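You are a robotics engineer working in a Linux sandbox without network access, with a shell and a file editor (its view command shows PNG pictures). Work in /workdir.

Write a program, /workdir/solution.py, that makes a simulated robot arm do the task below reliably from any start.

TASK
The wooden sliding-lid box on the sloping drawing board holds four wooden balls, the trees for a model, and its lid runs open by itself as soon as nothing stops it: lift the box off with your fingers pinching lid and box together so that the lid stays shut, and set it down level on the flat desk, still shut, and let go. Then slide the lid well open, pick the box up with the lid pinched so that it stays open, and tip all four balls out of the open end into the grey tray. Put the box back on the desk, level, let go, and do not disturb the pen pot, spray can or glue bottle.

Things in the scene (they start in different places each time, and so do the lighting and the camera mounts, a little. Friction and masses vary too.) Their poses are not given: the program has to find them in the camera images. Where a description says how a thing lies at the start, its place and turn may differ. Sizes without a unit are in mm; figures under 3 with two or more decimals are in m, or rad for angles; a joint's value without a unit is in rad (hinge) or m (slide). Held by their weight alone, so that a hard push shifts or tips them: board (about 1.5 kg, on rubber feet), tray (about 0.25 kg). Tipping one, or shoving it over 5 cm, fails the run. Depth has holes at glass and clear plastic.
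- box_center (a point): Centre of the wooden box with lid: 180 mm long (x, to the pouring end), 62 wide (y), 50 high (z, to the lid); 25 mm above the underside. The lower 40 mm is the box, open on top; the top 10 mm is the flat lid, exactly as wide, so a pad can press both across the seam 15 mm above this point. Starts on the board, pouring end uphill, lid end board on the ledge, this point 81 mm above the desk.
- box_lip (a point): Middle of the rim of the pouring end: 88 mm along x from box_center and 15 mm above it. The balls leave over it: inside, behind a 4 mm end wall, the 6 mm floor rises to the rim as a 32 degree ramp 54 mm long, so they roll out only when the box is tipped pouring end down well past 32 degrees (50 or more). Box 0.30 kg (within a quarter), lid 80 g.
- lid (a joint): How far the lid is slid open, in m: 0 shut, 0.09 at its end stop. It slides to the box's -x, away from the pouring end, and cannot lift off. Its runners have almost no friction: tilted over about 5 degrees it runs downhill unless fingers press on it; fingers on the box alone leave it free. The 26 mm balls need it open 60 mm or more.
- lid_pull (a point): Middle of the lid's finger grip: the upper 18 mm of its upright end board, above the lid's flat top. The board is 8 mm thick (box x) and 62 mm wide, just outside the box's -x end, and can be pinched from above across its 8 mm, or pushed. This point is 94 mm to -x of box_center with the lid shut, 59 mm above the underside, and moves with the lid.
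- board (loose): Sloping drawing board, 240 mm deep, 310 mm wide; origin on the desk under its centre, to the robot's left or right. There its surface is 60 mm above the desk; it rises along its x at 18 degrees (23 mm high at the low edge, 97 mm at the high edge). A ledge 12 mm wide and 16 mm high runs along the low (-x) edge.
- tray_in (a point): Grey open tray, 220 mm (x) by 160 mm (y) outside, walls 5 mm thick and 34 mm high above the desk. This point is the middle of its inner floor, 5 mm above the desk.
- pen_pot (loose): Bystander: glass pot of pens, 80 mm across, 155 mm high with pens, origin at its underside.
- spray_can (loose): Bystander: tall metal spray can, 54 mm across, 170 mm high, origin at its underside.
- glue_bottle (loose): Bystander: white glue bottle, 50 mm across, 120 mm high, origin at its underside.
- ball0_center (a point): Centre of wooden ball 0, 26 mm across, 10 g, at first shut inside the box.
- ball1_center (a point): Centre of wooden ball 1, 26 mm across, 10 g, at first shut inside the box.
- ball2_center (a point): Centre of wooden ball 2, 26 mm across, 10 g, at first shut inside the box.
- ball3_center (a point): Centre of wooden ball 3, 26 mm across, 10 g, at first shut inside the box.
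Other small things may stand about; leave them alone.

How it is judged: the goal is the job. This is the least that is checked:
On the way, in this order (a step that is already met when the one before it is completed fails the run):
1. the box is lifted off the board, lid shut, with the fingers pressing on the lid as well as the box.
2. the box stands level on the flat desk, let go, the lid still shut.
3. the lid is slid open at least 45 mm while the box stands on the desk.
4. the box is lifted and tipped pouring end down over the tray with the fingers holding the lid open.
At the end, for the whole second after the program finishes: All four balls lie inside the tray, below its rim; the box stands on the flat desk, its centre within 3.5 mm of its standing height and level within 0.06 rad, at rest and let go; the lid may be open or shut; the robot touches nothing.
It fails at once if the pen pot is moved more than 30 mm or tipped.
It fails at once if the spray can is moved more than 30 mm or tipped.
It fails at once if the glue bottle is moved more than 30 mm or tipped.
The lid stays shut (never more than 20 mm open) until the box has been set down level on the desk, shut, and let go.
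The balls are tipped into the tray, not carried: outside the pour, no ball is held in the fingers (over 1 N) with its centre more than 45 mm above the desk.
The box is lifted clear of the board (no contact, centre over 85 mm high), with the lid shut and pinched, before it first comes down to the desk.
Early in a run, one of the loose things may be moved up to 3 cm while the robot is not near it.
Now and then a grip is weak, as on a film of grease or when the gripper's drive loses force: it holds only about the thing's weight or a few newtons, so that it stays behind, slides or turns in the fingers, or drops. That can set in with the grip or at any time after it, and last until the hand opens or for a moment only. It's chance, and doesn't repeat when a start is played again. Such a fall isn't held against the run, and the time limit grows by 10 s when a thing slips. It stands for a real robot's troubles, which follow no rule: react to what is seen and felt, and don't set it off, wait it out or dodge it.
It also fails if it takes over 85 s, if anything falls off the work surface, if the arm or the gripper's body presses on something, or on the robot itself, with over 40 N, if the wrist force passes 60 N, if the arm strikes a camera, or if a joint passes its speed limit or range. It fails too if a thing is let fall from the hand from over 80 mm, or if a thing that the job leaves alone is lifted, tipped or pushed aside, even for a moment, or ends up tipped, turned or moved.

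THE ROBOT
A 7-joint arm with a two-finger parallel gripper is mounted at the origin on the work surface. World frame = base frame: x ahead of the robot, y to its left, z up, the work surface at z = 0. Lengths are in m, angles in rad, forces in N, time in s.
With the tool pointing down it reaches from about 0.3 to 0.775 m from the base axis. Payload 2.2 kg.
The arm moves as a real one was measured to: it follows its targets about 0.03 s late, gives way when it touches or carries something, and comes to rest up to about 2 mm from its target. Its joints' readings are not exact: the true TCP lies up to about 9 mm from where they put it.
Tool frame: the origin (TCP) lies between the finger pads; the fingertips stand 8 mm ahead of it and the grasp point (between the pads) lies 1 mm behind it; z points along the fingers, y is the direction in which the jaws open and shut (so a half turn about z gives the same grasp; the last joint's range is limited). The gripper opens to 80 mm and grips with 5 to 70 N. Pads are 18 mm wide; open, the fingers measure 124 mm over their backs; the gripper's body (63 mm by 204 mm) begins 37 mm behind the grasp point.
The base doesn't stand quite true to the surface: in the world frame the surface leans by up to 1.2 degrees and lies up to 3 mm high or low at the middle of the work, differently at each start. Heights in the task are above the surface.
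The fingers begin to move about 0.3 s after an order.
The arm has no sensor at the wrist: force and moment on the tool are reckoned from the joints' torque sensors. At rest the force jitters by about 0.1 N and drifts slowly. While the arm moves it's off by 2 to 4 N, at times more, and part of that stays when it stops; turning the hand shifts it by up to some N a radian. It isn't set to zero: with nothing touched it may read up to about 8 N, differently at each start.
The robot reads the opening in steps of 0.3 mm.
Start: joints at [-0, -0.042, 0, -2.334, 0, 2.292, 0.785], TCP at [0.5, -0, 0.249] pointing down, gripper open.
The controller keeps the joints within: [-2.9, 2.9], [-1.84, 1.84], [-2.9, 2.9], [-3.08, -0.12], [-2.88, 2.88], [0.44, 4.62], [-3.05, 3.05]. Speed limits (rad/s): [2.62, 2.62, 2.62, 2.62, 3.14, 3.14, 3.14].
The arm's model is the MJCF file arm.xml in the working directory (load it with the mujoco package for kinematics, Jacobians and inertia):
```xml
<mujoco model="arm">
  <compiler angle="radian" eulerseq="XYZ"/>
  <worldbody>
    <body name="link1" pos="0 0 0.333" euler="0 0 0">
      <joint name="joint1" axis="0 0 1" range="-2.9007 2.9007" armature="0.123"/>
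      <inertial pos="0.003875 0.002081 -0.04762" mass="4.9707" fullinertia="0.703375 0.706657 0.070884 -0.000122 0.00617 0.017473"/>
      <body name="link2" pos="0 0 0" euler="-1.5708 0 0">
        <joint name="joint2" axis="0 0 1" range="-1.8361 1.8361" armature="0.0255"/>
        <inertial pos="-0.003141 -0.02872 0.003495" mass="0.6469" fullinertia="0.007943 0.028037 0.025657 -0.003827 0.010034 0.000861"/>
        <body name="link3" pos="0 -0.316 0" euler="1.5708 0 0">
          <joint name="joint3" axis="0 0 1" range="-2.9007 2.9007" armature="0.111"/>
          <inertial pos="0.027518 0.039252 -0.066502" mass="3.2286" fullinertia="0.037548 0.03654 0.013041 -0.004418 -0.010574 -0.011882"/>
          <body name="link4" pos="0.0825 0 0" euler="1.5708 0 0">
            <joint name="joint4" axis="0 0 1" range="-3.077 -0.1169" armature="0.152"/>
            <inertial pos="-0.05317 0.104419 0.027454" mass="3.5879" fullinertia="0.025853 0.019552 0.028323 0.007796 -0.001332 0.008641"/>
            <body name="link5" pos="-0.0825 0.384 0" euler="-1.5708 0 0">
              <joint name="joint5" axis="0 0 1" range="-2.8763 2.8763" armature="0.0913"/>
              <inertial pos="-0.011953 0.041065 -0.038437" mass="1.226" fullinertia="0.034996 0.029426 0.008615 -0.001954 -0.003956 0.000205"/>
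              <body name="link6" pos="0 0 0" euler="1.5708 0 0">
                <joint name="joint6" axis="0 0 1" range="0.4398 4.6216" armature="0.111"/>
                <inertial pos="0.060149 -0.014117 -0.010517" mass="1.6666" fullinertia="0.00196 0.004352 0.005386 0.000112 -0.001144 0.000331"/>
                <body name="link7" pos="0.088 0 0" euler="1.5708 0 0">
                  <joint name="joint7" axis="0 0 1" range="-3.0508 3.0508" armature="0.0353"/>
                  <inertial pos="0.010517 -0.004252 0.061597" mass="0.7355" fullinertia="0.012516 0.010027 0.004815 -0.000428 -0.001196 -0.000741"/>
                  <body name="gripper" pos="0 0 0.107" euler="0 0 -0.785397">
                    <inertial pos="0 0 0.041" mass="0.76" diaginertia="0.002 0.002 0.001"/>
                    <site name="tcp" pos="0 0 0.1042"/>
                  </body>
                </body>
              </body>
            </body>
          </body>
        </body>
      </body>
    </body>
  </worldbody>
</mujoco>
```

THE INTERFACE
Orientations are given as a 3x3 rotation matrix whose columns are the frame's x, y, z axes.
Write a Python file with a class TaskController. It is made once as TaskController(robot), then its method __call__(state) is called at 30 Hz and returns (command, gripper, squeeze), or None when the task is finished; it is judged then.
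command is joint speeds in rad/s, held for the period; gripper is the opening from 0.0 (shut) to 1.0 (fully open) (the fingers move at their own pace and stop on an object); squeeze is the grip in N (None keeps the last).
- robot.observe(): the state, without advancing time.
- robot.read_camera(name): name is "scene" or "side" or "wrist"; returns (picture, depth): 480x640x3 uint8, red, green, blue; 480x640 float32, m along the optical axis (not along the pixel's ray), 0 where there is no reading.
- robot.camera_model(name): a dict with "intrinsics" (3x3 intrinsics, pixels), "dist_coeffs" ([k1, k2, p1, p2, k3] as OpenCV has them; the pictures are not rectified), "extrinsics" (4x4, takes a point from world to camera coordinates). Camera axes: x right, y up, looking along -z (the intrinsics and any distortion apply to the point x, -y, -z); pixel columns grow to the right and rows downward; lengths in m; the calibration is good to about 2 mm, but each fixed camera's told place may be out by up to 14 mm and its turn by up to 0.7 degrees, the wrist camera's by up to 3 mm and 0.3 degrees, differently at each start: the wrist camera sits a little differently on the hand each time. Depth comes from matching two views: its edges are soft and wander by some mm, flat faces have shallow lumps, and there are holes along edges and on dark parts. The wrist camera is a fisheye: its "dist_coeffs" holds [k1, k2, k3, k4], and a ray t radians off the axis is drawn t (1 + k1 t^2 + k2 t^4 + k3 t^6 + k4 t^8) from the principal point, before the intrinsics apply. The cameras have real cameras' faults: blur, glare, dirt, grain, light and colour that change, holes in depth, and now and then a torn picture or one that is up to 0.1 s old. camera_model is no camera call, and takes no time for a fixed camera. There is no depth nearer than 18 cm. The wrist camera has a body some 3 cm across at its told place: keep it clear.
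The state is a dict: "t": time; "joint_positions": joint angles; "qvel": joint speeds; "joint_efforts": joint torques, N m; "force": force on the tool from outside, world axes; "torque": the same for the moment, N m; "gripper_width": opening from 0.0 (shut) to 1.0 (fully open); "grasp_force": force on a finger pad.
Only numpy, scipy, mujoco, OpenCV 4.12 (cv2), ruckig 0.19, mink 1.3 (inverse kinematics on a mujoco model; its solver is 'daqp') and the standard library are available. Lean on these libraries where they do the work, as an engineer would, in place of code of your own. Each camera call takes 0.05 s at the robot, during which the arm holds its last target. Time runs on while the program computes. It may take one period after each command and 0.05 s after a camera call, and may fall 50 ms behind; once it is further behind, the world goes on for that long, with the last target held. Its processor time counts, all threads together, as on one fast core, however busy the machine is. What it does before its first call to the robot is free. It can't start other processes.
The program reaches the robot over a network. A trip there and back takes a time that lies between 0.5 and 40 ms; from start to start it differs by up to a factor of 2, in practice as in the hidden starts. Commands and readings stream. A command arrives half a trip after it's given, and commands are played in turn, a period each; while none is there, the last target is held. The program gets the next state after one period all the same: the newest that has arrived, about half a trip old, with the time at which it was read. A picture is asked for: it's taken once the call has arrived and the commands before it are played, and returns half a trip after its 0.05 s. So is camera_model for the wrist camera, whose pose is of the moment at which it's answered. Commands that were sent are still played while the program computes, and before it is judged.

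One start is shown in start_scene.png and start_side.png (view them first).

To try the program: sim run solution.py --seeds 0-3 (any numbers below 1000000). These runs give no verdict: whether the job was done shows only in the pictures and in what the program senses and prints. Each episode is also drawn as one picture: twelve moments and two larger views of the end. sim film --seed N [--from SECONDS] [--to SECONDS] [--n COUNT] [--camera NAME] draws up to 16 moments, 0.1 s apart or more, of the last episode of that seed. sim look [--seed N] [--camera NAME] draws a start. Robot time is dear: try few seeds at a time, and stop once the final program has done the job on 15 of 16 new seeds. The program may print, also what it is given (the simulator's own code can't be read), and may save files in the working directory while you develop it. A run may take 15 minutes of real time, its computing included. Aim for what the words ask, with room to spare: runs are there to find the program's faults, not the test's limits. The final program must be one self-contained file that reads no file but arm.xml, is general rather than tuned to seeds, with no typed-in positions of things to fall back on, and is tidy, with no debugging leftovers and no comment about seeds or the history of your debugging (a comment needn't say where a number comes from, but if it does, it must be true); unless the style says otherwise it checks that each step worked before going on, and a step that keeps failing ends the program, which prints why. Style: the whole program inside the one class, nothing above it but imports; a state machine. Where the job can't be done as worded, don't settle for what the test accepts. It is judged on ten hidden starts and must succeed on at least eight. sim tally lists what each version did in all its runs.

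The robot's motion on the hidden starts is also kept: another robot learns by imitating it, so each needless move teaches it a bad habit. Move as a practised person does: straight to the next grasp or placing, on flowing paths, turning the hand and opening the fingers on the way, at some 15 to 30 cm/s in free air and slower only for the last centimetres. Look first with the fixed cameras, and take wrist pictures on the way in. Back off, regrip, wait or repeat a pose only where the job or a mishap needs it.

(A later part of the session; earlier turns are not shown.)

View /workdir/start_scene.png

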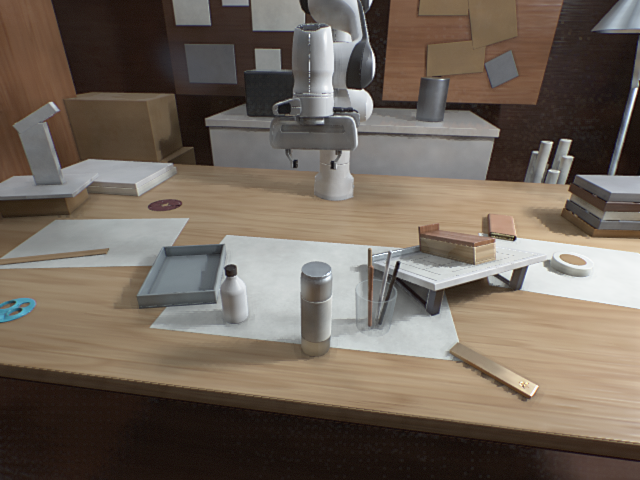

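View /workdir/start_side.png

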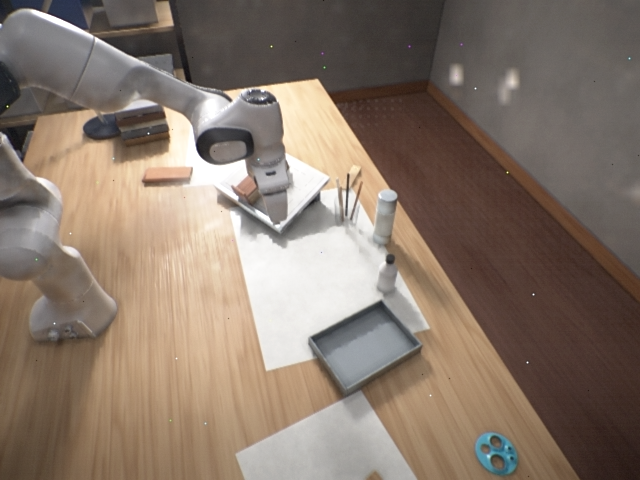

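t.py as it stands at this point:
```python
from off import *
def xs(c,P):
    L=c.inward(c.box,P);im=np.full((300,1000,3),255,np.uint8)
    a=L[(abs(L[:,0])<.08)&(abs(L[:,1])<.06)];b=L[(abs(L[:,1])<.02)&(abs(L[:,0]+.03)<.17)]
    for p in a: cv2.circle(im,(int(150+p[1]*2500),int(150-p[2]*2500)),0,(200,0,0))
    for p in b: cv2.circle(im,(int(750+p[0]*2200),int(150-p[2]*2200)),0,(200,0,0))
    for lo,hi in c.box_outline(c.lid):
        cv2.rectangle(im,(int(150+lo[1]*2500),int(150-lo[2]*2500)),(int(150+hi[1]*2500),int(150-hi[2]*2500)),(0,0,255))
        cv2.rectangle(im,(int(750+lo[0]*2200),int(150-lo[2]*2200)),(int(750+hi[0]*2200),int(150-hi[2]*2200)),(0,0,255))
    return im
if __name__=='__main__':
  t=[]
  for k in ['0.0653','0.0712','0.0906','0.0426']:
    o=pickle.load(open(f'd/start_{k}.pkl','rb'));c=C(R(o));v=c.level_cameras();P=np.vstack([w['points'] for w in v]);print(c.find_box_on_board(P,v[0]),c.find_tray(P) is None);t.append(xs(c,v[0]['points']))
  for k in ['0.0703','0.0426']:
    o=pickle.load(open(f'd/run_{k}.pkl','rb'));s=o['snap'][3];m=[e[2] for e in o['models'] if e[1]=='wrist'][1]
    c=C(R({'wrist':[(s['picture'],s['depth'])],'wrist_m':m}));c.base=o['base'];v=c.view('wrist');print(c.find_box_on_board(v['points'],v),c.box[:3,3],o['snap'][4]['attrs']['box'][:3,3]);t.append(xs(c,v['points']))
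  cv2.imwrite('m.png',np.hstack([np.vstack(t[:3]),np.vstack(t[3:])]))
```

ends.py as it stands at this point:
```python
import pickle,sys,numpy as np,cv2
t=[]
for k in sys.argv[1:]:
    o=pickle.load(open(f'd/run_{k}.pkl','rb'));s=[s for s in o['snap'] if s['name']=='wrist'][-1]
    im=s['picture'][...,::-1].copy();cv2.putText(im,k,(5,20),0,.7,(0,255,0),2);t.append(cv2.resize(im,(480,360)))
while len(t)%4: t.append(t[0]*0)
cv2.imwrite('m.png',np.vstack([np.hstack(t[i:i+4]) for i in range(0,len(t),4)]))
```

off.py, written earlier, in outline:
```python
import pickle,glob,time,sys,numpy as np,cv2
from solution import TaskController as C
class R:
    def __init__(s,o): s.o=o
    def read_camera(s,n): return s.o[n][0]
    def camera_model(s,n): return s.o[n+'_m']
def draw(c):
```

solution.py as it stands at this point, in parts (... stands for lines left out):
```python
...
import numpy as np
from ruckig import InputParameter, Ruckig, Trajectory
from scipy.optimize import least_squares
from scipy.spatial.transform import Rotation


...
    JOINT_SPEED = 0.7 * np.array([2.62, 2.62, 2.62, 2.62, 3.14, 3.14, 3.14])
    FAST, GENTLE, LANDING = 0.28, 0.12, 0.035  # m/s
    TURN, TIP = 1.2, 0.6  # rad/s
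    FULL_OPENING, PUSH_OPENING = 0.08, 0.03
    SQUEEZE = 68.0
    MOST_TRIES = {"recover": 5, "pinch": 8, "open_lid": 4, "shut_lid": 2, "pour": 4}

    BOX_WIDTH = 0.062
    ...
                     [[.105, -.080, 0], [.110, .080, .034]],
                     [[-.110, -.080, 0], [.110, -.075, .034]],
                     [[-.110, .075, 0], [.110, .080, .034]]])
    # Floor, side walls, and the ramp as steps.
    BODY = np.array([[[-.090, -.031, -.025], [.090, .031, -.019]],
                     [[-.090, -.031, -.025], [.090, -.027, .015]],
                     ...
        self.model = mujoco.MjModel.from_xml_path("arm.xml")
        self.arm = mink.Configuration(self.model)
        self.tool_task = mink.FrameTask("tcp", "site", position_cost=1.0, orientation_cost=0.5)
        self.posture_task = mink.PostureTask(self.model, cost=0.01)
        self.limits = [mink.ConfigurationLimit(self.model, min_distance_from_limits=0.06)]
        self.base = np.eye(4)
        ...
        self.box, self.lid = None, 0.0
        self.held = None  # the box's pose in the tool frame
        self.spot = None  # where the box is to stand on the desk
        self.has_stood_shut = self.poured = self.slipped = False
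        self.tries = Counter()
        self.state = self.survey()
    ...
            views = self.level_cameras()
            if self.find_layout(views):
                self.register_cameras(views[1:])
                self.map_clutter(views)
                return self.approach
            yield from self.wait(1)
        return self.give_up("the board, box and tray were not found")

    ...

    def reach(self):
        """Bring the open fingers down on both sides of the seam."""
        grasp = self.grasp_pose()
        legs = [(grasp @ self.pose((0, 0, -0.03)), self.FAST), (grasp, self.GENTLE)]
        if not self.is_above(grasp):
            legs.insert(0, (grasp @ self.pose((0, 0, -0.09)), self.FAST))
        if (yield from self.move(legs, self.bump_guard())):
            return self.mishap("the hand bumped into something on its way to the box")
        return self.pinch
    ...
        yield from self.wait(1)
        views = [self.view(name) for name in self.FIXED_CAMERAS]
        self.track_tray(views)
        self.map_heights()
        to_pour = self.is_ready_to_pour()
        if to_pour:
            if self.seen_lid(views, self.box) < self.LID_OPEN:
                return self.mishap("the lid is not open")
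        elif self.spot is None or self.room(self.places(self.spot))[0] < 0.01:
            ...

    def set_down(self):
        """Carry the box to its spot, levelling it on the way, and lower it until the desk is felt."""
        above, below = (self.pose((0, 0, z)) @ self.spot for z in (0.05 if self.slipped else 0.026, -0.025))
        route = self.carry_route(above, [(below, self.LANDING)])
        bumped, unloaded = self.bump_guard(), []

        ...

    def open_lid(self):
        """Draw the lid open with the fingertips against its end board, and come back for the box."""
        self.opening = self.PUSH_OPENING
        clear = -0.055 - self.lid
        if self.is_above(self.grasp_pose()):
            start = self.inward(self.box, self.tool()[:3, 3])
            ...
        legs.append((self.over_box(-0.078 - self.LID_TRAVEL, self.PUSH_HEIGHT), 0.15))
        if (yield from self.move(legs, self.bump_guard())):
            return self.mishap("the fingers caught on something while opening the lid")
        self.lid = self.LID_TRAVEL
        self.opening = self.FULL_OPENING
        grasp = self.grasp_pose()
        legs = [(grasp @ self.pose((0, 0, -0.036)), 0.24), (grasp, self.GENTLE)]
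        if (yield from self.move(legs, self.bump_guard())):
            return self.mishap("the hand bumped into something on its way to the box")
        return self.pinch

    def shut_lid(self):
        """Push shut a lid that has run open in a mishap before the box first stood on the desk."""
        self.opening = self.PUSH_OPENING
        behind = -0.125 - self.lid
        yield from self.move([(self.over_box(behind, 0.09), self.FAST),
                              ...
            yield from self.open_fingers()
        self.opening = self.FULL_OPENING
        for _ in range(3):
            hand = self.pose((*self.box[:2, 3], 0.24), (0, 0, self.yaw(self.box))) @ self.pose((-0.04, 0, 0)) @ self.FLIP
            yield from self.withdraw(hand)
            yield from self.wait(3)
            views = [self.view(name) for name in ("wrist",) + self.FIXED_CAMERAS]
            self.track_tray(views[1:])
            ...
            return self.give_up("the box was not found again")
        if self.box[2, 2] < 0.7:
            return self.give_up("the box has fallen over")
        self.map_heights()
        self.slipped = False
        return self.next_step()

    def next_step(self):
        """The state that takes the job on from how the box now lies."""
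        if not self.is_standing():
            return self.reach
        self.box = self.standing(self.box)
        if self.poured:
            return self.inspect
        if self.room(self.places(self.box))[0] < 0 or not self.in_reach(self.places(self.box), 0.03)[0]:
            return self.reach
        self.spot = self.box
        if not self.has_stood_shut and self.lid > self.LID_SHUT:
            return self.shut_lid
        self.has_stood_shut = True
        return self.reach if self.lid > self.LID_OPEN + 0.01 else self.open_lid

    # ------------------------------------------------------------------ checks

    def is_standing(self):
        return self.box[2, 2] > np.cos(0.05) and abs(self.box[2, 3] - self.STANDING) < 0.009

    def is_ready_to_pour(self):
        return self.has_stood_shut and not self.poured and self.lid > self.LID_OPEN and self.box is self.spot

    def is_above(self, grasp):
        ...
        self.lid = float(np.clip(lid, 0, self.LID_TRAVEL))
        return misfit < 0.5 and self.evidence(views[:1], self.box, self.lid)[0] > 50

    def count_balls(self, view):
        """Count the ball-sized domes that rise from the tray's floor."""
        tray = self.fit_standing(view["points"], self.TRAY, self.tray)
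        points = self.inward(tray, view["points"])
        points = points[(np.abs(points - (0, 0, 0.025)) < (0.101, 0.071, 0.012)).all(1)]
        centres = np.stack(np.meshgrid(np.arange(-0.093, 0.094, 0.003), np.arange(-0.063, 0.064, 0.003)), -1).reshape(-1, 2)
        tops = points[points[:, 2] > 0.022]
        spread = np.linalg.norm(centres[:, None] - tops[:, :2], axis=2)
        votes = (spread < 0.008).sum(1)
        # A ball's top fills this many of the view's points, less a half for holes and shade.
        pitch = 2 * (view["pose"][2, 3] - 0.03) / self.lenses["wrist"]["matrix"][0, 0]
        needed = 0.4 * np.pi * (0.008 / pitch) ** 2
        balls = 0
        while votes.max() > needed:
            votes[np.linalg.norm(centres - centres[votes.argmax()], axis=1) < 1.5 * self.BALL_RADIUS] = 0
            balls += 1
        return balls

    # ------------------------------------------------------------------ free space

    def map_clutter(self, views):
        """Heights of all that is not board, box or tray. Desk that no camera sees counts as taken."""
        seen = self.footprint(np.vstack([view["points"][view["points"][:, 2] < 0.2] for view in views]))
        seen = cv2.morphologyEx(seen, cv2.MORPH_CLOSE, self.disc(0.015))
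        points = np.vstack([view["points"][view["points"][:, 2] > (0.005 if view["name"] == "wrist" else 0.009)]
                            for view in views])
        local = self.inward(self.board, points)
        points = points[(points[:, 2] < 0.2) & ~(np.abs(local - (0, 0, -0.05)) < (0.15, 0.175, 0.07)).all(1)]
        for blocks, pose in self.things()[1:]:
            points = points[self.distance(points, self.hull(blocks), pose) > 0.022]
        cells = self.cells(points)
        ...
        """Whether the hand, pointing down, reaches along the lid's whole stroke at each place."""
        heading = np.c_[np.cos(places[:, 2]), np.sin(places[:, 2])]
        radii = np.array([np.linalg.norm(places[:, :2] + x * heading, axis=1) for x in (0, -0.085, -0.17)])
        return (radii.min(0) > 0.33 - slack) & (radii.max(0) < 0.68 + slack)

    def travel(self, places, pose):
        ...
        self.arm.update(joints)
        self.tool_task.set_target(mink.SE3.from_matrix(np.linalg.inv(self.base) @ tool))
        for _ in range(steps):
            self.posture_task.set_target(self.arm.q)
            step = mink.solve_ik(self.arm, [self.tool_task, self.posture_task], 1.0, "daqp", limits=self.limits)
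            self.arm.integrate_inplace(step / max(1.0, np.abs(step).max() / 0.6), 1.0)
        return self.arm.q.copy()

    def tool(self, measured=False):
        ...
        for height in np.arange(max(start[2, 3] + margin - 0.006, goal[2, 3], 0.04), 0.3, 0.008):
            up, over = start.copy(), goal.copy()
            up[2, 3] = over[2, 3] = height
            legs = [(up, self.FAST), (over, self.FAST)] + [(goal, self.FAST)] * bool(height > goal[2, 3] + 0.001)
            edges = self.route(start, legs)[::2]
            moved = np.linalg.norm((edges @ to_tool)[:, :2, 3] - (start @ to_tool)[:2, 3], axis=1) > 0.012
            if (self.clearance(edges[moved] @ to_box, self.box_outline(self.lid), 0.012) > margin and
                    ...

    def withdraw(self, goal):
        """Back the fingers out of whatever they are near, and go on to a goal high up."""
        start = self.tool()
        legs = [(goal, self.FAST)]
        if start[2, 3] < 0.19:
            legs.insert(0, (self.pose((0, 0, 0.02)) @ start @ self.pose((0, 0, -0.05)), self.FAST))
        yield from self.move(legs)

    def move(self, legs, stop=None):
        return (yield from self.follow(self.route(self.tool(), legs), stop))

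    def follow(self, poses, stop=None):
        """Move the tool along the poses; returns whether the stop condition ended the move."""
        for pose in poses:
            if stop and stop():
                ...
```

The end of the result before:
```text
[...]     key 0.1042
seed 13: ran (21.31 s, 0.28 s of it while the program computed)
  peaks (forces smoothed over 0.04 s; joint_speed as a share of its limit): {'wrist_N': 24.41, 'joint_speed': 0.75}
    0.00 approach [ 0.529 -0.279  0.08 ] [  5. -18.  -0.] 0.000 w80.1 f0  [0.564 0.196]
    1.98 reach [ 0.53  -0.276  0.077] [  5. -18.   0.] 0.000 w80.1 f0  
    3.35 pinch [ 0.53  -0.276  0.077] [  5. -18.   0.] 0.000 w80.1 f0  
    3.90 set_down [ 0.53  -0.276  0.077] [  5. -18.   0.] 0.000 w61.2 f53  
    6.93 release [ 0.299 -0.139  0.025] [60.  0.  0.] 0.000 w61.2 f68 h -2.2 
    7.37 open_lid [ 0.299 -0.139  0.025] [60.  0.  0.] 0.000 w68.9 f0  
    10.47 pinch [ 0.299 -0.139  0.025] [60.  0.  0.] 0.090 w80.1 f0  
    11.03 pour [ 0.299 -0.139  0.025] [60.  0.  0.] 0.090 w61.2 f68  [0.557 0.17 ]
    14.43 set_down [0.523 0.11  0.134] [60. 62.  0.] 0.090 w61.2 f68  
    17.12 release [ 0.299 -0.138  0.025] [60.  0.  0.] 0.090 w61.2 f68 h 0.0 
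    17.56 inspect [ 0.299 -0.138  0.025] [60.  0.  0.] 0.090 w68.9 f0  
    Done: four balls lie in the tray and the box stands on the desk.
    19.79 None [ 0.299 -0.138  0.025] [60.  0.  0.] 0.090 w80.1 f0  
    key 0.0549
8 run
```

```bash
cd /workdir; cat > t.py <<'E'
import pickle,sys,numpy as np
from solution import TaskController as C
np.set_printoptions(precision=3,suppress=True,linewidth=160)
for k in sys.argv[1:]:
    o=pickle.load(open(f'd/run_{k}.pkl','rb'));c=C(None);S=o['snap'];c.board=S[-1]['attrs']['board']
    out=[]
    for s in S:
        if s['name']=='wrist' and s['state'] in('survey','inspect'):
            P=s['points'].astype(float)
            if s['state']=='survey': P=c.outward(o['base'],P)
            T=c.fit_standing(P,c.TRAY,c.find_tray(P));out.append((s['state'],T[:2,3],round(float(np.degrees(c.yaw(T))))))
    print(k,out,[s['attrs']['tray'][:2,3] for s in S if s['state']=='release' and s['name']=='side'])
E
python t.py 0.0559 0.0712 0.0863 0.0653 0.0585 0.0906 0.1042 0.0549;python ends.py 0.0559 0.0712 0.0863 0.0653 0.0585 0.0906 0.1042 0.0549; python pl.py 0.0549
```

View /workdir/m.png

View /workdir/m2.png

```text
0.0559 [('survey', array([ 0.659, -0.164]), -6), ('inspect', array([ 0.682, -0.161]), -6)] [array([ 0.659, -0.163]), array([ 0.683, -0.166])]
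0.0712 [('survey', array([0.445, 0.297]), 11), ('inspect', array([0.432, 0.287]), 11)] [array([0.431, 0.29 ]), array([0.43 , 0.292])]
0.0863 [('survey', array([ 0.521, -0.283]), -4), ('inspect', array([ 0.538, -0.274]), -5)] [array([ 0.536, -0.28 ]), array([ 0.536, -0.28 ])]
0.0653 [('survey', array([0.471, 0.351]), 13), ('inspect', array([0.49 , 0.355]), 14)] [array([0.492, 0.363]), array([0.49, 0.36])]
0.0585 [('survey', array([ 0.557, -0.322]), 11), ('inspect', array([ 0.567, -0.336]), 12)] [array([ 0.564, -0.341]), array([ 0.565, -0.342])]
0.0906 [('survey', array([ 0.463, -0.349]), -13), ('inspect', array([ 0.457, -0.314]), -13)] [array([ 0.458, -0.325]), array([ 0.457, -0.324])]
0.1042 [('survey', array([0.613, 0.355]), -13), ('inspect', array([0.6  , 0.357]), -13)] [array([0.6  , 0.362]), array([0.601, 0.359])]
0.0549 [('survey', array([0.563, 0.192]), -17), ('inspect', array([0.56 , 0.169]), -17)] [array([0.557, 0.169]), array([0.557, 0.17 ])]
```

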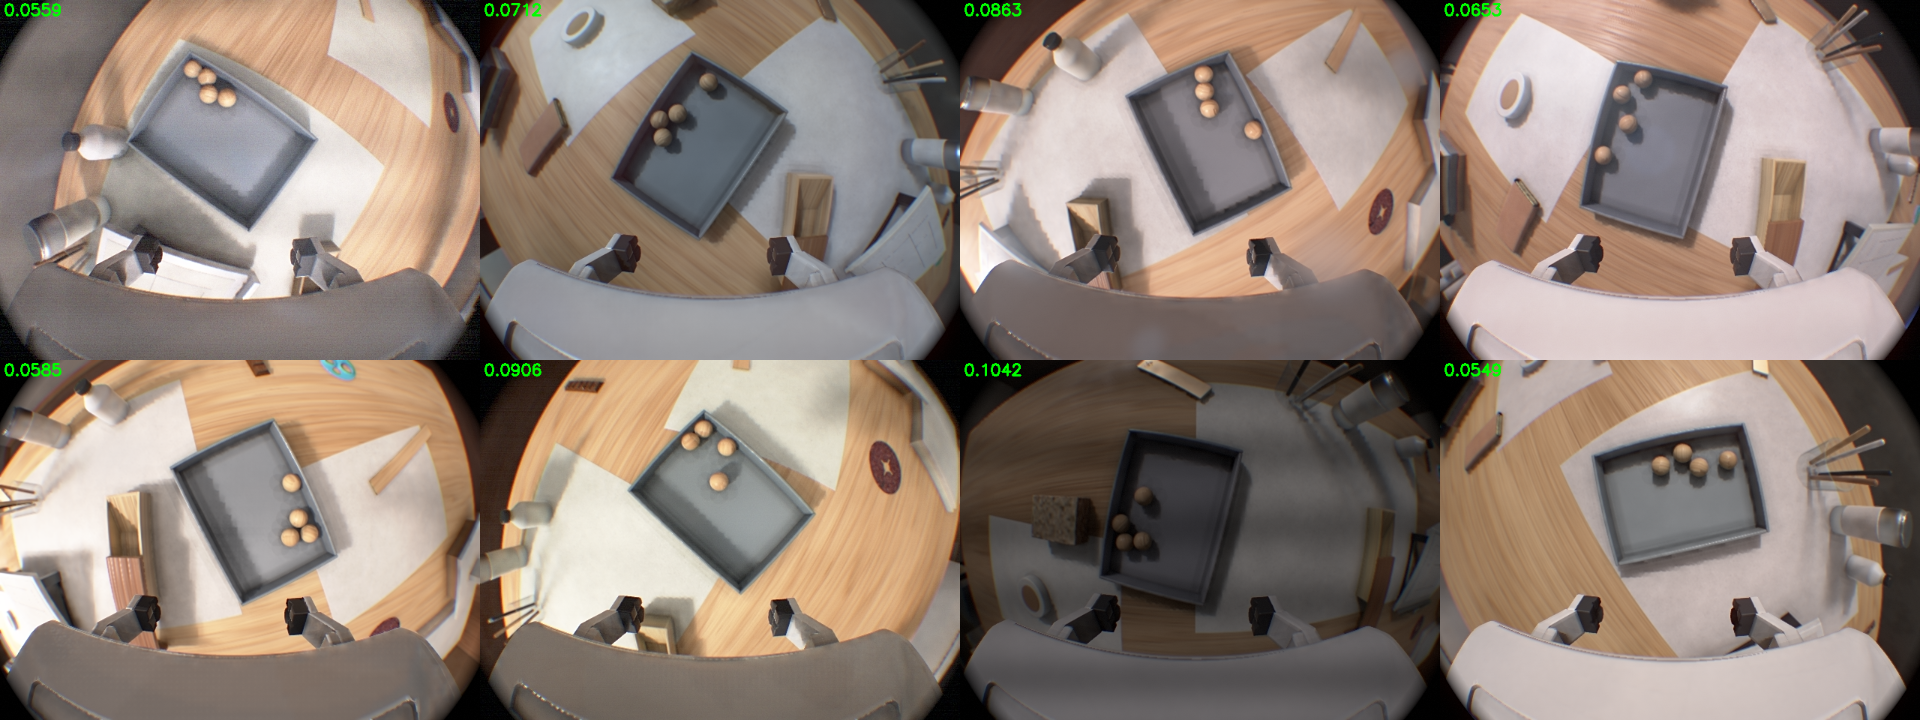

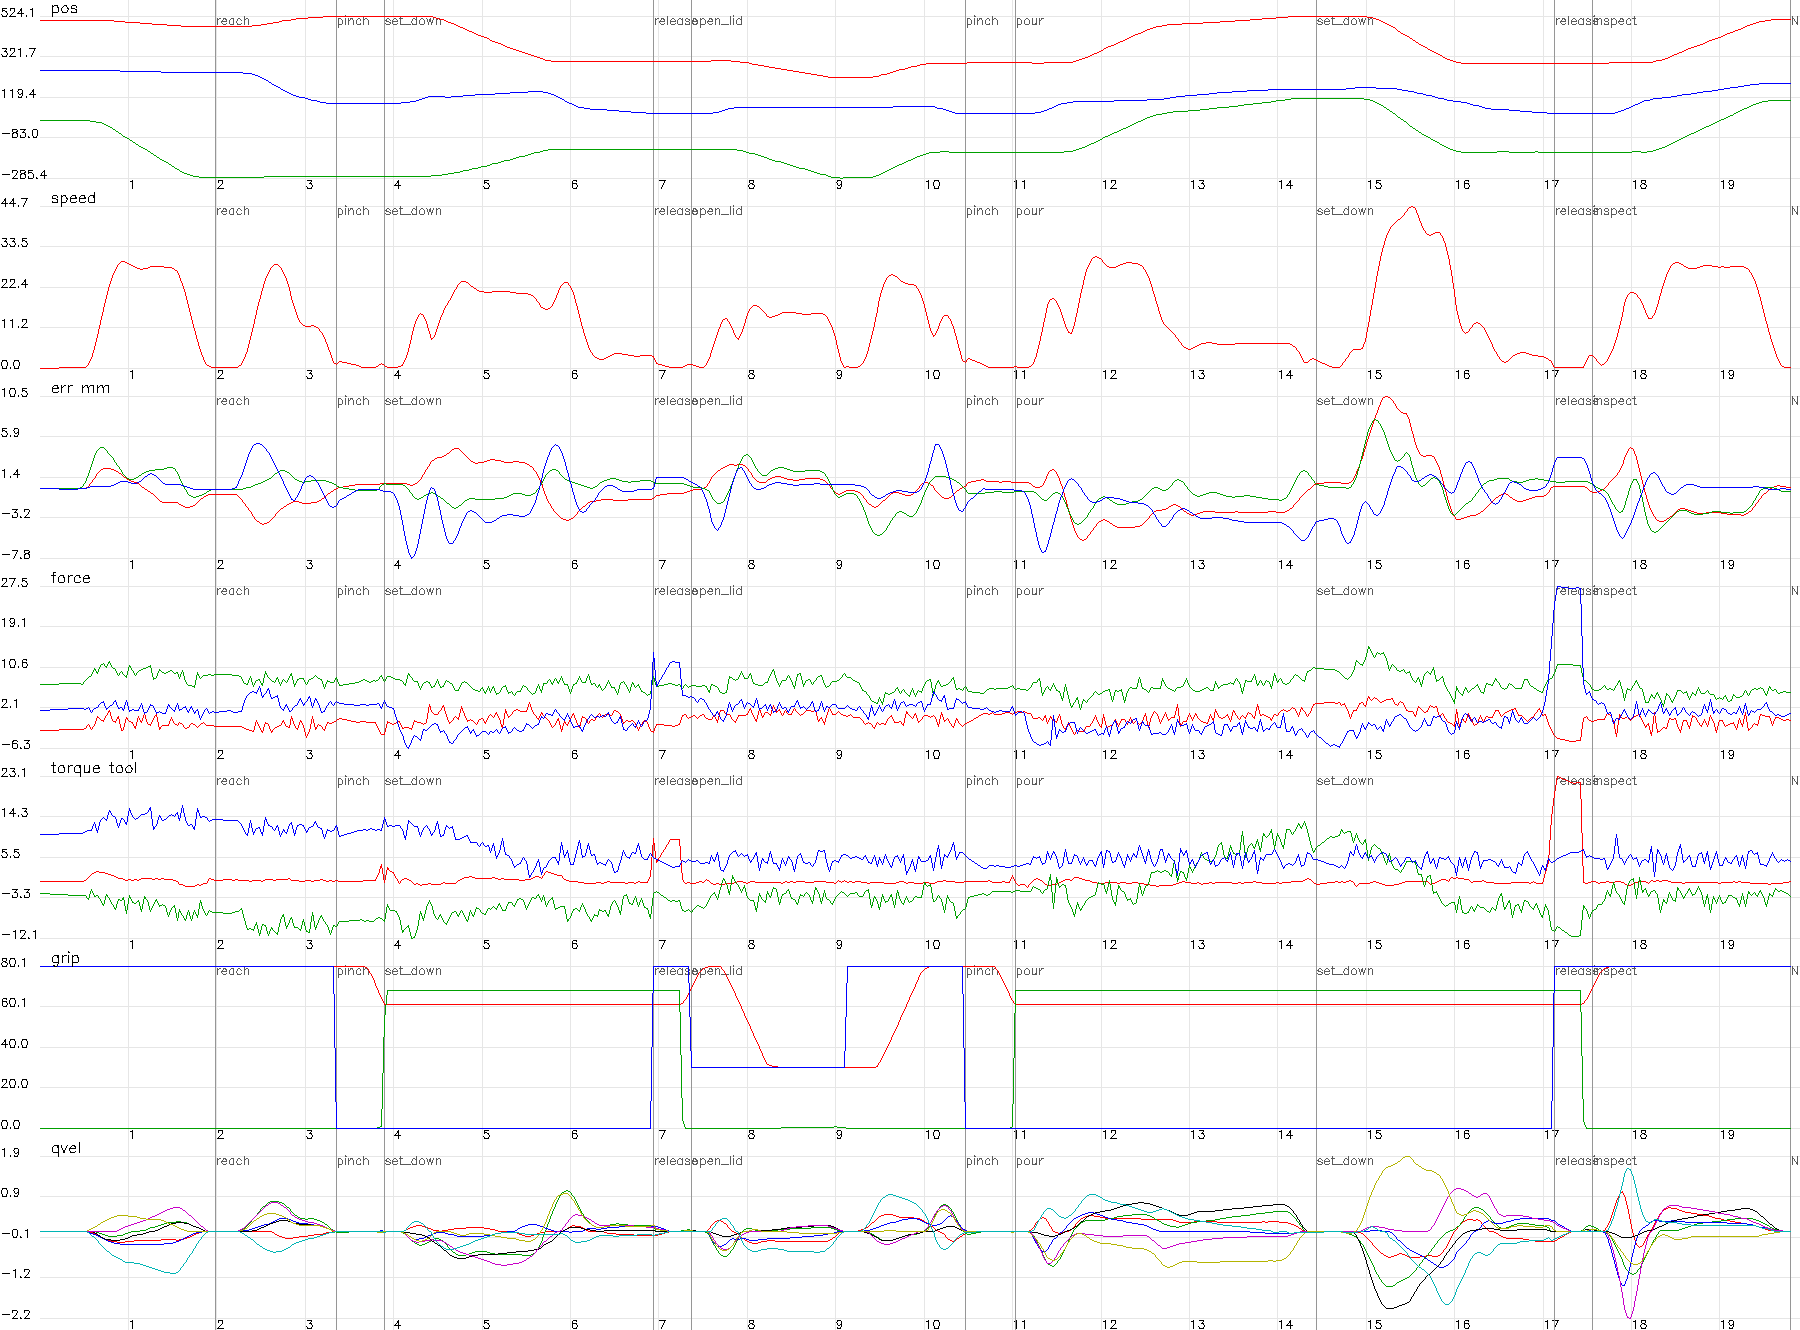

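```bash
cd /workdir; cat > ed.py <<'E'
s=open('solution.py').read()
def rep(a,b,n=1):
    global s
    assert s.count(a)>=1,a
    s=s.replace(a,b)
def between(a,b,new):
    global s
    i=s.index(a);j=s.index(b,i);s=s[:i]+new+s[j:]
E
cat > e1.py <<'E'
exec(open('ed.py').read())
rep("mink.PostureTask(self.model, cost=0.01)","mink.PostureTask(self.model, cost=[0, 0, 0.006, 0, 0.004, 0, 0])\n        self.posture_task.set_target(np.zeros(7))")
rep("""            self.posture_task.set_target(self.arm.q)
            step = mink.solve_ik(self.arm, [self.tool_task, self.posture_task], 1.0, "daqp", limits=self.limits)
""","""            step = mink.solve_ik(self.arm, [self.tool_task, self.posture_task], 1.0, "daqp",
                                 damping=3e-4, limits=self.limits)
""")
between("    TRAY = np","    # Floor, side","""    # The tray's walls are their middle planes, so that a fit cannot mistake one face for the other.
    TRAY = np.array([[[-.1075, -.0775, 0], [.1075, .0775, .005]],
                     [[-.1075, -.0775, 0], [-.1075, .0775, .034]],
                     [[.1075, -.0775, 0], [.1075, .0775, .034]],
                     [[-.1075, -.0775, 0], [.1075, -.0775, .034]],
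                     [[-.1075, .0775, 0], [.1075, .0775, .034]]])
""")
rep("self.has_stood_shut = self.poured = self.slipped = False","self.has_stood_shut = self.opened = self.poured = self.slipped = False")
rep('''MOST_TRIES = {"recover": 5, "pinch": 8, "open_lid": 4, "shut_lid": 2, "pour": 4}''','''MOST_TRIES = {"recover": 5, "pinch": 8, "open_lid": 4, "shut_lid": 2, "pour": 3}''')
rep('''        grasp = self.grasp_pose()
        legs = [(grasp @ self.pose((0, 0, -0.03)), self.FAST), (grasp, self.GENTLE)]
''','''        grasp = self.grasp_pose()
        if np.abs(self.forward(self.inverse(self.target, grasp, 10)) - grasp).max() > 0.01:
            return self.give_up("the box lies out of the hand's reach")
        legs = [(grasp @ self.pose((0, 0, -0.03)), self.FAST), (grasp, self.GENTLE)]
''')
rep('''        above, below = (self.pose((0, 0, z)) @ self.spot for z in (0.05 if self.slipped else 0.026, -0.025))
''','''        doubt = 0.015 if self.slipped else 0.0
        above, below = (self.pose((0, 0, z)) @ self.spot for z in (0.024 + 2 * doubt, -0.012 - doubt))
''')
between("        self.opening = self.PUSH_OPENING\n        clear =","        self.lid = self.LID_TRAVEL\n",'''        x, _, z = self.inward(self.box, self.tool()[:3, 3])
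        if z < self.PUSH_HEIGHT:
            legs = [(self.over_box(x, self.PUSH_HEIGHT), self.FAST)]
        else:
            x = -0.05 - self.lid
            legs = [(self.over_box(x, 0.08), self.FAST), (self.over_box(x, self.PUSH_HEIGHT), self.GENTLE)]
        route = self.route(self.tool(), legs + [(self.over_box(-0.078 - self.LID_TRAVEL, self.PUSH_HEIGHT), 0.15)])
        # The fingers are told to close once they are on their way up from the box's sides.
        yield from self.follow(route[:5])
        self.opening = self.PUSH_OPENING
        if (yield from self.follow(route[5:], self.bump_guard())):
            return self.mishap("the fingers caught on something while opening the lid")
        self.opened = True
''')
rep("FULL_OPENING, PUSH_OPENING = 0.08, 0.03","FULL_OPENING, PUSH_OPENING = 0.08, 0.035")
rep('''            hand = self.pose((*self.box[:2, 3], 0.24), (0, 0, self.yaw(self.box))) @ self.pose((-0.04, 0, 0)) @ self.FLIP
            yield from self.withdraw(hand)
''','''            over = self.pose((*self.box[:2, 3], 0.26), (0, 0, self.yaw(self.box)))
            yield from self.withdraw(over @ self.pose((-0.04, 0, 0)) @ self.FLIP)
''')
rep('''        self.map_heights()
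        self.slipped = False
''','''        self.map_heights()
        self.poured |= self.opened and self.count_balls(views[0]) >= 4
        self.slipped = False
''')
between("        if not self.is_standing():\n            return self.reach","    # ------------------------------------------------------------------ checks",'''        if not self.is_standing():
            return self.reach
        self.box = self.standing(self.box)
        if self.poured:
            return self.inspect
        place = self.places(self.box)
        if self.is_ready_to_pour() or self.room(place)[0] < 0 or not self.in_reach(place, 0.04)[0]:
            return self.reach
        self.spot = self.box
        if not self.has_stood_shut and self.lid > self.LID_SHUT:
            return self.shut_lid
        self.has_stood_shut = True
        return self.open_lid

''')
rep("return self.has_stood_shut and not self.poured and self.lid > self.LID_OPEN and self.box is self.spot","return self.opened and not self.poured and self.lid > self.LID_OPEN")
between("    def count_balls","    # ------------------------------------------------------------------ free space",'''    def count_balls(self, view):
        """Count the places on the tray's floor where the points lie on the top of a ball."""
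        tray = self.fit_standing(view["points"], self.TRAY, self.tray)
        points = view["points"][np.linalg.norm(view["points"] - tray[:3, 3], axis=1) < 0.14]
        points = self.inward(tray, points[self.distance(points, self.box_outline(self.lid), self.box) > 0.006])
        points = points[(np.abs(points[:, :2]) < (0.105, 0.075)).all(1)]
        floor = points[points[:, 2] < 0.012, 2]
        if len(floor) < 200:
            return 0
        centres = np.stack(np.meshgrid(np.arange(-0.094, 0.095, 0.002), np.arange(-0.064, 0.065, 0.002),
                                       np.median(floor) + self.BALL_RADIUS), -1).reshape(-1, 3)
        gaps, near = KDTree(points[:, :2]).query(centres[:, :2], 16)
        offsets = points[near] - centres[:, None]
        on_ball = (np.abs(np.linalg.norm(offsets, axis=2) - self.BALL_RADIUS) < 0.003) & (offsets[..., 2] > 0.005)
        votes = (on_ball & (gaps < 0.009)).mean(1)
        balls = 0
        while votes.max() > 0.7:
            votes[np.linalg.norm(centres - centres[votes.argmax()], axis=1) < 1.5 * self.BALL_RADIUS] = 0
            balls += 1
        return balls

''')
rep("from scipy.spatial.transform","from scipy.spatial import KDTree\nfrom scipy.spatial.transform")
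rep('''        points = points[(points[:, 2] < 0.2) & ~(np.abs(local - (0, 0, -0.05)) < (0.15, 0.175, 0.07)).all(1)]
''','''        on_arm = (points[:, 2] > 0.2) & (np.abs(points[:, 1] - self.tool()[1, 3]) < 0.25)
        points = points[~on_arm & ~(np.abs(local - (0, 0, -0.05)) < (0.15, 0.175, 0.07)).all(1)]
''')
rep("(radii.min(0) > 0.33 - slack)","(radii.min(0) > 0.345 - slack)")
rep('''            legs = [(up, self.FAST), (over, self.FAST)] + [(goal, self.FAST)] * bool(height > goal[2, 3] + 0.001)
''','''            # Where the turn carries the hand further than the edge, the hand sets the pace.
            edge_way, hand_way = (np.linalg.norm(((over - up) @ frame)[:3, 3]) + 1e-4 for frame in (np.eye(4), to_tool))
            legs = [(up, self.FAST), (over, self.FAST * np.clip(edge_way / hand_way, 0.5, 1))]
            if height > goal[2, 3] + 0.001:
                legs.append((goal, self.FAST))
''')
between("        start = self.tool()\n        legs = [(goal, self.FAST)]","    def move(",'''        start = self.tool()
        route = self.route(start, [(goal, self.FAST)])
        for rise in np.arange(0.01, 0.2 - start[2, 3], 0.02):
            back = self.pose((0, 0, rise)) @ start @ self.pose((0, 0, -0.05))
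            route = self.route(start, [(back, self.FAST), (goal, self.FAST)])
            away = route[np.linalg.norm(route[:, :2, 3] - back[:2, 3], axis=1) > 0.03]
            if self.clearance(away[::2], np.concatenate([self.HAND, self.FINGERS]), 0.015) > 0.015:
                break
        yield from self.follow(route)

''')
rep("                self.map_clutter(views)\n","                self.map_clutter(views)\n                self.map_heights()\n")
open('solution.py','w').write(s)
E
python e1.py
cat > t.py <<'E'
import pickle,sys,glob,time,numpy as np
from solution import TaskController as C
import solution,inspect
src=inspect.getsource(C.count_balls).replace("        balls = 0\n        while votes.max() > 0.7:","        balls = []\n        while len(balls)<6:").replace("            votes[np.l","            balls.append(round(float(votes.max()),2));votes[np.l").replace("balls += 1","pass")
import textwrap;exec(textwrap.dedent(src),solution.__dict__)
for f in sorted(glob.glob('d/run*')):
    o=pickle.load(open(f,'rb'));c=C(None);S=o['snap']
    for s in S:
        if s['name']=='wrist' and s['state']=='inspect' and 'points' in s:
            for k in('tray','box','lid'): setattr(c,k,s['attrs'][k])
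            t=time.time();print(f,solution.count_balls(c,{'points':s['points'].astype(float)}),round(time.time()-t,3))
E
python t.py
```

```bash
cd /workdir; cat > mock.py <<'E'
# kinematic-only check of the planner on random layouts
import pickle,glob,sys,numpy as np,mujoco
from off import R,C
rng=np.random.default_rng(int(sys.argv[1]));N=int(sys.argv[2])
starts=[pickle.load(open(f,'rb')) for f in sorted(glob.glob('d/start*'))]
base=[]
for o in starts:
    c=C(R(o));c(o['st']);base.append(c)
def seg(p,a,b):
    t=np.clip((p-a)@(b-a)/((b-a)@(b-a)),0,1);return np.linalg.norm(p-a-t[:,None]*(b-a),axis=1).min()
n=0
while n<N:
    c=base[rng.integers(len(base))];side=rng.choice([-1,1])
    c.board=c.pose((rng.uniform(.46,.64),side*rng.uniform(.13,.39),0),(0,0,rng.uniform(-.6,.6)))@c.pose((0,0,.06),(0,-c.SLOPE,0))
    c.tray=c.pose((rng.uniform(.42,.69),-side*rng.uniform(.14,.4),0),(0,0,rng.uniform(-.32,.32)))
    cl=c.clutter.copy();c.clutter[c.clutter<.011]=0
    bp=c.outward(c.board,c.surface(c.BOARD,.01));tp=c.outward(c.tray,c.surface(c.TRAY,.01))
    import cv2
    er=cv2.erode(c.clutter,c.disc(.02))
    if er[c.cells(bp)].max()>0 or er[c.cells(tp)].max()>0 or (cv2.dilate(c.footprint(bp),c.disc(.04))&c.footprint(tp)).any(): continue
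    n+=1
    c.box=c.board@c.pose((-.009,rng.uniform(-.07,.07),.025));c.lid=0.;c.target=c.home.copy();c.map_heights();c.slipped=False
    Q=[];tails=[9];err=[0];clr={}
    def run(route,name=None):
        g=c.follow(route)
        for p in route:
            c.speeds=next(g);c.target=c.target+c.speeds*c.DT;Q.append(c.target.copy());T=c.tool();err.append(np.linalg.norm(T[:3,3]-p[:3,3]))
            if name=='pour':
                x=c.arm.data.xpos;P=c.outward(T@c.held,c.surface(c.box_outline(.09)[2:],.03));tails.append(min(seg(P,x[4],x[5]),seg(P,x[2],x[3])))
    mv=lambda legs:run(c.route(c.tool(),legs))
    mv([(c.grasp_pose()@c.pose((0,0,-.155)),.28)]);mv([(c.grasp_pose(),.2)])
    c.spot=c.choose_spot()
    if c.spot is None: print('NO SPOT');continue
    c.held=c.squared(np.linalg.inv(c.tool())@c.box)
    r=c.carry_route(c.pose((0,0,.024))@c.spot,[(c.spot,.035)]);run(r);h1=(r@c.held)[:,2,3].max();c.box=c.spot
    mv([(c.over_box(0,.041),.28),(c.over_box(-.168,.041),.15)]);c.lid=.09;mv([(c.grasp_pose()@c.pose((0,0,-.036)),.24),(c.grasp_pose(),.12)])
    c.held=c.squared(np.linalg.inv(c.tool())@c.box);op=c.pour_options()
    if not op: print('NO POUR',c.tray[:2,3]);continue
    yaw,_=min(op,key=lambda o:o[1]+c.travel(c.places(c.box),c.pour_pose(o[0],0))[0])
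    r=c.carry_route(c.pour_pose(yaw,c.CARRY_TILT),[(c.pour_pose(yaw,c.POUR_TILT),c.FAST,c.TIP)]);run(r,'pour');h2=(r@c.held@c.pose((.09,0,-.025)))[:,2,3].max();qp=c.target.copy()
    r=c.carry_route(c.pose((0,0,.024))@c.spot,[(c.spot,.035)]);run(r,'pour');h3=(r@c.held@c.pose((.09,0,-.025)))[:,2,3].max()
    v=np.linalg.norm(np.diff(r[:,:3,3],axis=0),axis=1).max()*30
    Q=np.array(Q);lo,hi=c.model.jnt_range.T;sl=np.minimum(Q-lo,hi-Q).min(0)
    print('spot %5.2f %5.2f %4.0f room %.3f pour %4.0f/%d h %.3f %.3f %.3f slack %.2f(j%d) qd %.2f err %.1f tail %.3f v %.2f T %.1f'%(*c.spot[:2,3],np.degrees(c.yaw(c.spot)),c.room(c.places(c.spot))[0],np.degrees(yaw),len(op),h1,h2,h3,sl.min(),sl.argmin()+1,(np.abs(np.diff(Q,axis=0))*30/c.JOINT_SPEED*.7).max(),max(err)*1e3,min(tails),v,len(Q)/30),qp.round(1))
E
OMP_NUM_THREADS=1 python mock.py 0 40
```

```text
d/run_0.0510.pkl [1.0, 1.0, 1.0, 1.0, 0.0, 0.0] 0.037
d/run_0.0549.pkl [1.0, 1.0, 1.0, 1.0, 0.19, 0.12] 0.03
d/run_0.0559.pkl [1.0, 1.0, 1.0, 1.0, 0.0, 0.0] 0.032
d/run_0.0585.pkl [1.0, 1.0, 1.0, 1.0, 0.06, 0.0] 0.035
d/run_0.0653.pkl [1.0, 1.0, 1.0, 1.0, 0.25, 0.19] 0.039
d/run_0.0712.pkl [1.0, 1.0, 1.0, 1.0, 0.44, 0.25] 0.037
d/run_0.0856.pkl [1.0, 1.0, 1.0, 1.0, 0.12, 0.0] 0.032
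d/run_0.0863.pkl [1.0, 1.0, 1.0, 1.0, 0.0, 0.0] 0.037
d/run_0.0906.pkl [1.0, 1.0, 1.0, 1.0, 0.0, 0.0] 0.03
d/run_0.0924.pkl [1.0, 1.0, 1.0, 1.0, 0.0, 0.0] 0.036
d/run_0.1042.pkl [1.0, 1.0, 1.0, 1.0, 0.25, 0.06] 0.041
```

```text
spot  0.54 -0.18   45 room 0.042 pour   60/3 h 0.146 0.054 0.054 slack 0.55(j4) qd 0.70 err 12.0 tail 0.213 v 0.27 T 14.8 [-0.2  1.  -0.3 -1.2 -0.9  1.8 -0.3]
spot  0.60 -0.22   -0 room 0.040 pour   60/2 h 0.139 0.054 0.054 slack 0.41(j4) qd 0.62 err 0.1 tail 0.196 v 0.24 T 15.8 [-0.3  1.4 -0.3 -0.5 -0.8  1.6 -0.5]
spot  0.30 -0.24   30 room 0.055 pour   30/8 h 0.139 0.054 0.054 slack 0.21(j4) qd 0.64 err 0.0 tail 0.167 v 0.27 T 14.5 [-0.1  0.8 -0.1 -1.5 -0.6  1.4  0.2]
spot  0.54 -0.04   -0 room 0.040 pour  -60/7 h 0.138 0.054 0.054 slack 0.28(j4) qd 0.42 err 0.0 tail 0.136 v 0.15 T 15.2 [-0.6  0.9  0.1 -1.2  0.4  1.2  1.3]
spot  0.40  0.16  -30 room 0.040 pour  -30/3 h 0.139 0.054 0.054 slack 0.21(j4) qd 0.70 err 3.8 tail 0.159 v 0.25 T 14.3 [ 0.1  1.   0.2 -1.1  0.6  1.2  1.5]
spot  0.26 -0.36   60 room 0.041 pour   60/8 h 0.129 0.070 0.070 slack 0.27(j4) qd 0.64 err 0.0 tail 0.153 v 0.29 T 16.4 [ 0.5  0.5 -0.1 -1.9 -0.5  1.5  0.4]
spot  0.50  0.10   30 room 0.042 pour   90/8 h 0.138 0.054 0.054 slack 0.23(j4) qd 0.38 err 0.0 tail 0.168 v 0.23 T 15.0 [ 0.9  0.8 -0.1 -1.5 -0.6  1.4  0.2]
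spot  0.48  0.04   45 room 0.074 pour   90/8 h 0.137 0.054 0.054 slack 0.26(j4) qd 0.45 err 0.0 tail 0.175 v 0.25 T 14.6 [ 0.9  0.6 -0.1 -1.7 -0.6  1.5  0.2]
spot  0.50  0.04   45 room 0.082 pour   90/8 h 0.138 0.054 0.054 slack 0.33(j4) qd 0.46 err 0.0 tail 0.162 v 0.31 T 15.4 [ 1.   0.8 -0.1 -1.5 -0.6  1.4  0.2]
spot  0.42  0.06   60 room 0.042 pour   60/9 h 0.138 0.054 0.054 slack 0.19(j4) qd 0.60 err 0.0 tail 0.126 v 0.24 T 14.4 [ 0.7  0.7 -0.1 -1.5 -0.4  1.2  0.4]
spot  0.50 -0.04   15 room 0.037 pour   60/5 h 0.130 0.054 0.054 slack 0.21(j4) qd 0.48 err 0.0 tail 0.157 v 0.19 T 14.3 [ 0.5  0.9 -0.1 -1.3 -0.5  1.3  0.2]
spot  0.50 -0.04  -30 room 0.040 pour  -60/9 h 0.154 0.054 0.054 slack 0.24(j4) qd 0.49 err 0.0 tail 0.130 v 0.20 T 15.1 [-0.6  0.7  0.1 -1.5  0.4  1.3  1.2]
spot  0.46  0.00   45 room 0.052 pour   90/9 h 0.139 0.054 0.054 slack 0.24(j4) qd 0.35 err 0.0 tail 0.188 v 0.19 T 15.1 [ 0.7  0.4 -0.1 -2.1 -0.8  1.6  0.2]
spot  0.54 -0.10   15 room 0.046 pour   30/4 h 0.129 0.054 0.054 slack 0.37(j4) qd 0.70 err 1.1 tail 0.176 v 0.29 T 14.1 [-0.2  1.2 -0.2 -0.7 -0.6  1.2 -0.1]
spot  0.54 -0.08  -60 room 0.048 pour  -90/8 h 0.147 0.054 0.054 slack 0.55(j4) qd 0.50 err 0.0 tail 0.178 v 0.28 T 15.5 [-0.9  0.9  0.2 -1.3  0.6  1.4  1.5]
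spot  0.40  0.08   75 room 0.050 pour   90/7 h 0.138 0.054 0.054 slack 0.25(j4) qd 0.47 err 0.0 tail 0.175 v 0.23 T 13.6 [ 0.9  0.6 -0.1 -1.8 -0.6  1.5  0.2]
spot  0.46 -0.04  -45 room 0.045 pour  -60/8 h 0.147 0.054 0.054 slack 0.21(j4) qd 0.55 err 0.0 tail 0.129 v 0.22 T 15.2 [-0.6  0.8  0.1 -1.5  0.4  1.2  1.2]
spot  0.48 -0.10   30 room 0.051 pour   30/4 h 0.130 0.054 0.054 slack 0.31(j4) qd 0.70 err 29.3 tail 0.173 v 0.28 T 14.4 [-0.2  1.4 -0.3 -0.5 -0.5  1.1 -0.1]
spot  0.48  0.18  -30 room 0.045 pour  -30/3 h 0.139 0.054 0.054 slack 0.44(j4) qd 0.69 err 0.0 tail 0.196 v 0.27 T 15.6 [ 0.3  1.2  0.2 -0.9  0.7  1.3  1.7]
spot  0.36 -0.20   30 room 0.049 pour   30/7 h 0.139 0.054 0.054 slack 0.23(j4) qd 0.70 err 1.1 tail 0.157 v 0.26 T 14.3 [-0.1  0.9 -0.1 -1.2 -0.5  1.3  0.1]
spot  0.34  0.06  -75 room 0.040 pour  -60/7 h 0.138 0.054 0.054 slack 0.18(j4) qd 0.67 err 0.0 tail 0.152 v 0.30 T 14.1 [-0.5  0.8  0.1 -1.5  0.5  1.3  1.3]
spot  0.48 -0.08   30 room 0.070 pour   60/9 h 0.138 0.054 0.054 slack 0.27(j4) qd 0.45 err 0.0 tail 0.146 v 0.25 T 15.2 [ 0.6  0.6 -0.1 -1.7 -0.5  1.4  0.4]
spot  0.56 -0.04  -45 room 0.062 pour  -90/8 h 0.146 0.054 0.054 slack 0.52(j4) qd 0.40 err 0.0 tail 0.184 v 0.26 T 15.4 [-0.8  0.9  0.2 -1.3  0.7  1.4  1.5]
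spot  0.52  0.00   -0 room 0.045 pour   60/6 h 0.129 0.054 0.054 slack 0.22(j4) qd 0.64 err 0.0 tail 0.124 v 0.22 T 14.6 [ 0.6  1.1 -0.1 -0.8 -0.4  1.   0.2]
spot  0.54  0.16   30 room 0.042 pour   90/6 h 0.137 0.054 0.054 slack 0.36(j4) qd 0.60 err 0.0 tail 0.173 v 0.19 T 14.3 [ 0.9  1.  -0.2 -1.  -0.6  1.3 -0. ]
spot  0.58 -0.10  -90 room 0.044 pour  -90/5 h 0.140 0.054 0.054 slack 0.57(j7) qd 0.70 err 0.1 tail 0.187 v 0.28 T 15.4 [-0.8  1.2  0.2 -0.8  0.6  1.2  1.7]
spot  0.50 -0.04   30 room 0.048 pour   60/7 h 0.138 0.054 0.054 slack 0.28(j4) qd 0.55 err 0.0 tail 0.129 v 0.28 T 15.4 [ 0.6  0.9 -0.1 -1.3 -0.4  1.2  0.3]
spot  0.50  0.12   -0 room 0.047 pour   90/7 h 0.130 0.054 0.054 slack 0.23(j4) qd 0.32 err 0.0 tail 0.168 v 0.15 T 15.3 [ 0.9  0.6 -0.1 -1.8 -0.6  1.5  0.3]
spot  0.56  0.02  -60 room 0.047 pour  -90/8 h 0.139 0.054 0.054 slack 0.70(j4) qd 0.53 err 0.0 tail 0.176 v 0.30 T 15.8 [-0.9  1.   0.2 -1.2  0.6  1.3  1.5]
spot  0.30 -0.24   30 room 0.045 pour   30/7 h 0.140 0.054 0.054 slack 0.12(j4) qd 0.62 err 0.0 tail 0.175 v 0.26 T 14.9 [-0.2  0.8 -0.1 -1.5 -0.6  1.4  0.2]
spot  0.60  0.02  -60 room 0.042 pour  -60/2 h 0.138 0.054 0.054 slack 0.73(j7) qd 0.68 err 0.0 tail 0.212 v 0.25 T 15.6 [ 0.1  1.   0.3 -1.2  0.8  1.7  1.8]
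spot  0.60 -0.02   30 room 0.045 pour  120/1 h 0.129 0.142 0.134 slack 0.36(j4) qd 0.70 err 18.4 tail 0.196 v 0.25 T 16.1 [ 0.5  1.1 -1.1 -1.7 -0.7  3.1 -0.5]
spot  0.48 -0.02   30 room 0.040 pour   30/7 h 0.139 0.054 0.054 slack 0.22(j4) qd 0.63 err 0.0 tail 0.162 v 0.28 T 15.0 [-0.1  1.  -0.2 -1.2 -0.6  1.3  0.1]
spot  0.54  0.00  -30 room 0.050 pour  -60/8 h 0.146 0.054 0.054 slack 0.37(j4) qd 0.59 err 0.0 tail 0.137 v 0.22 T 15.0 [-0.6  1.   0.1 -1.1  0.5  1.1  1.4]
spot  0.50 -0.08   15 room 0.044 pour   60/8 h 0.129 0.054 0.054 slack 0.23(j4) qd 0.42 err 0.0 tail 0.158 v 0.20 T 14.4 [ 0.5  0.7 -0.1 -1.6 -0.5  1.4  0.2]
spot  0.40 -0.10  -75 room 0.042 pour  -90/9 h 0.139 0.054 0.054 slack 0.24(j4) qd 0.47 err 0.0 tail 0.175 v 0.23 T 14.1 [-0.9  0.6  0.1 -1.8  0.6  1.5  1.3]
spot  0.52 -0.20   -0 room 0.050 pour  -90/7 h 0.130 0.054 0.062 slack 0.30(j4) qd 0.44 err 0.1 tail 0.159 v 0.14 T 15.3 [-0.9  1.   0.2 -1.2  0.6  1.3  1.5]
spot  0.40 -0.06   60 room 0.041 pour   60/9 h 0.138 0.054 0.054 slack 0.28(j4) qd 0.51 err 0.0 tail 0.156 v 0.24 T 14.1 [ 0.5  0.6 -0.1 -1.8 -0.5  1.4  0.4]
spot  0.38 -0.08  -75 room 0.037 pour  -60/7 h 0.138 0.054 0.054 slack 0.19(j4) qd 0.70 err 1.5 tail 0.131 v 0.25 T 13.7 [-0.6  0.9  0.1 -1.3  0.4  1.2  1.3]
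spot  0.46  0.02  -45 room 0.045 pour  -60/8 h 0.139 0.054 0.054 slack 0.26(j4) qd 0.60 err 0.0 tail 0.129 v 0.29 T 14.9 [-0.6  0.8  0.1 -1.4  0.4  1.2  1.2]
```

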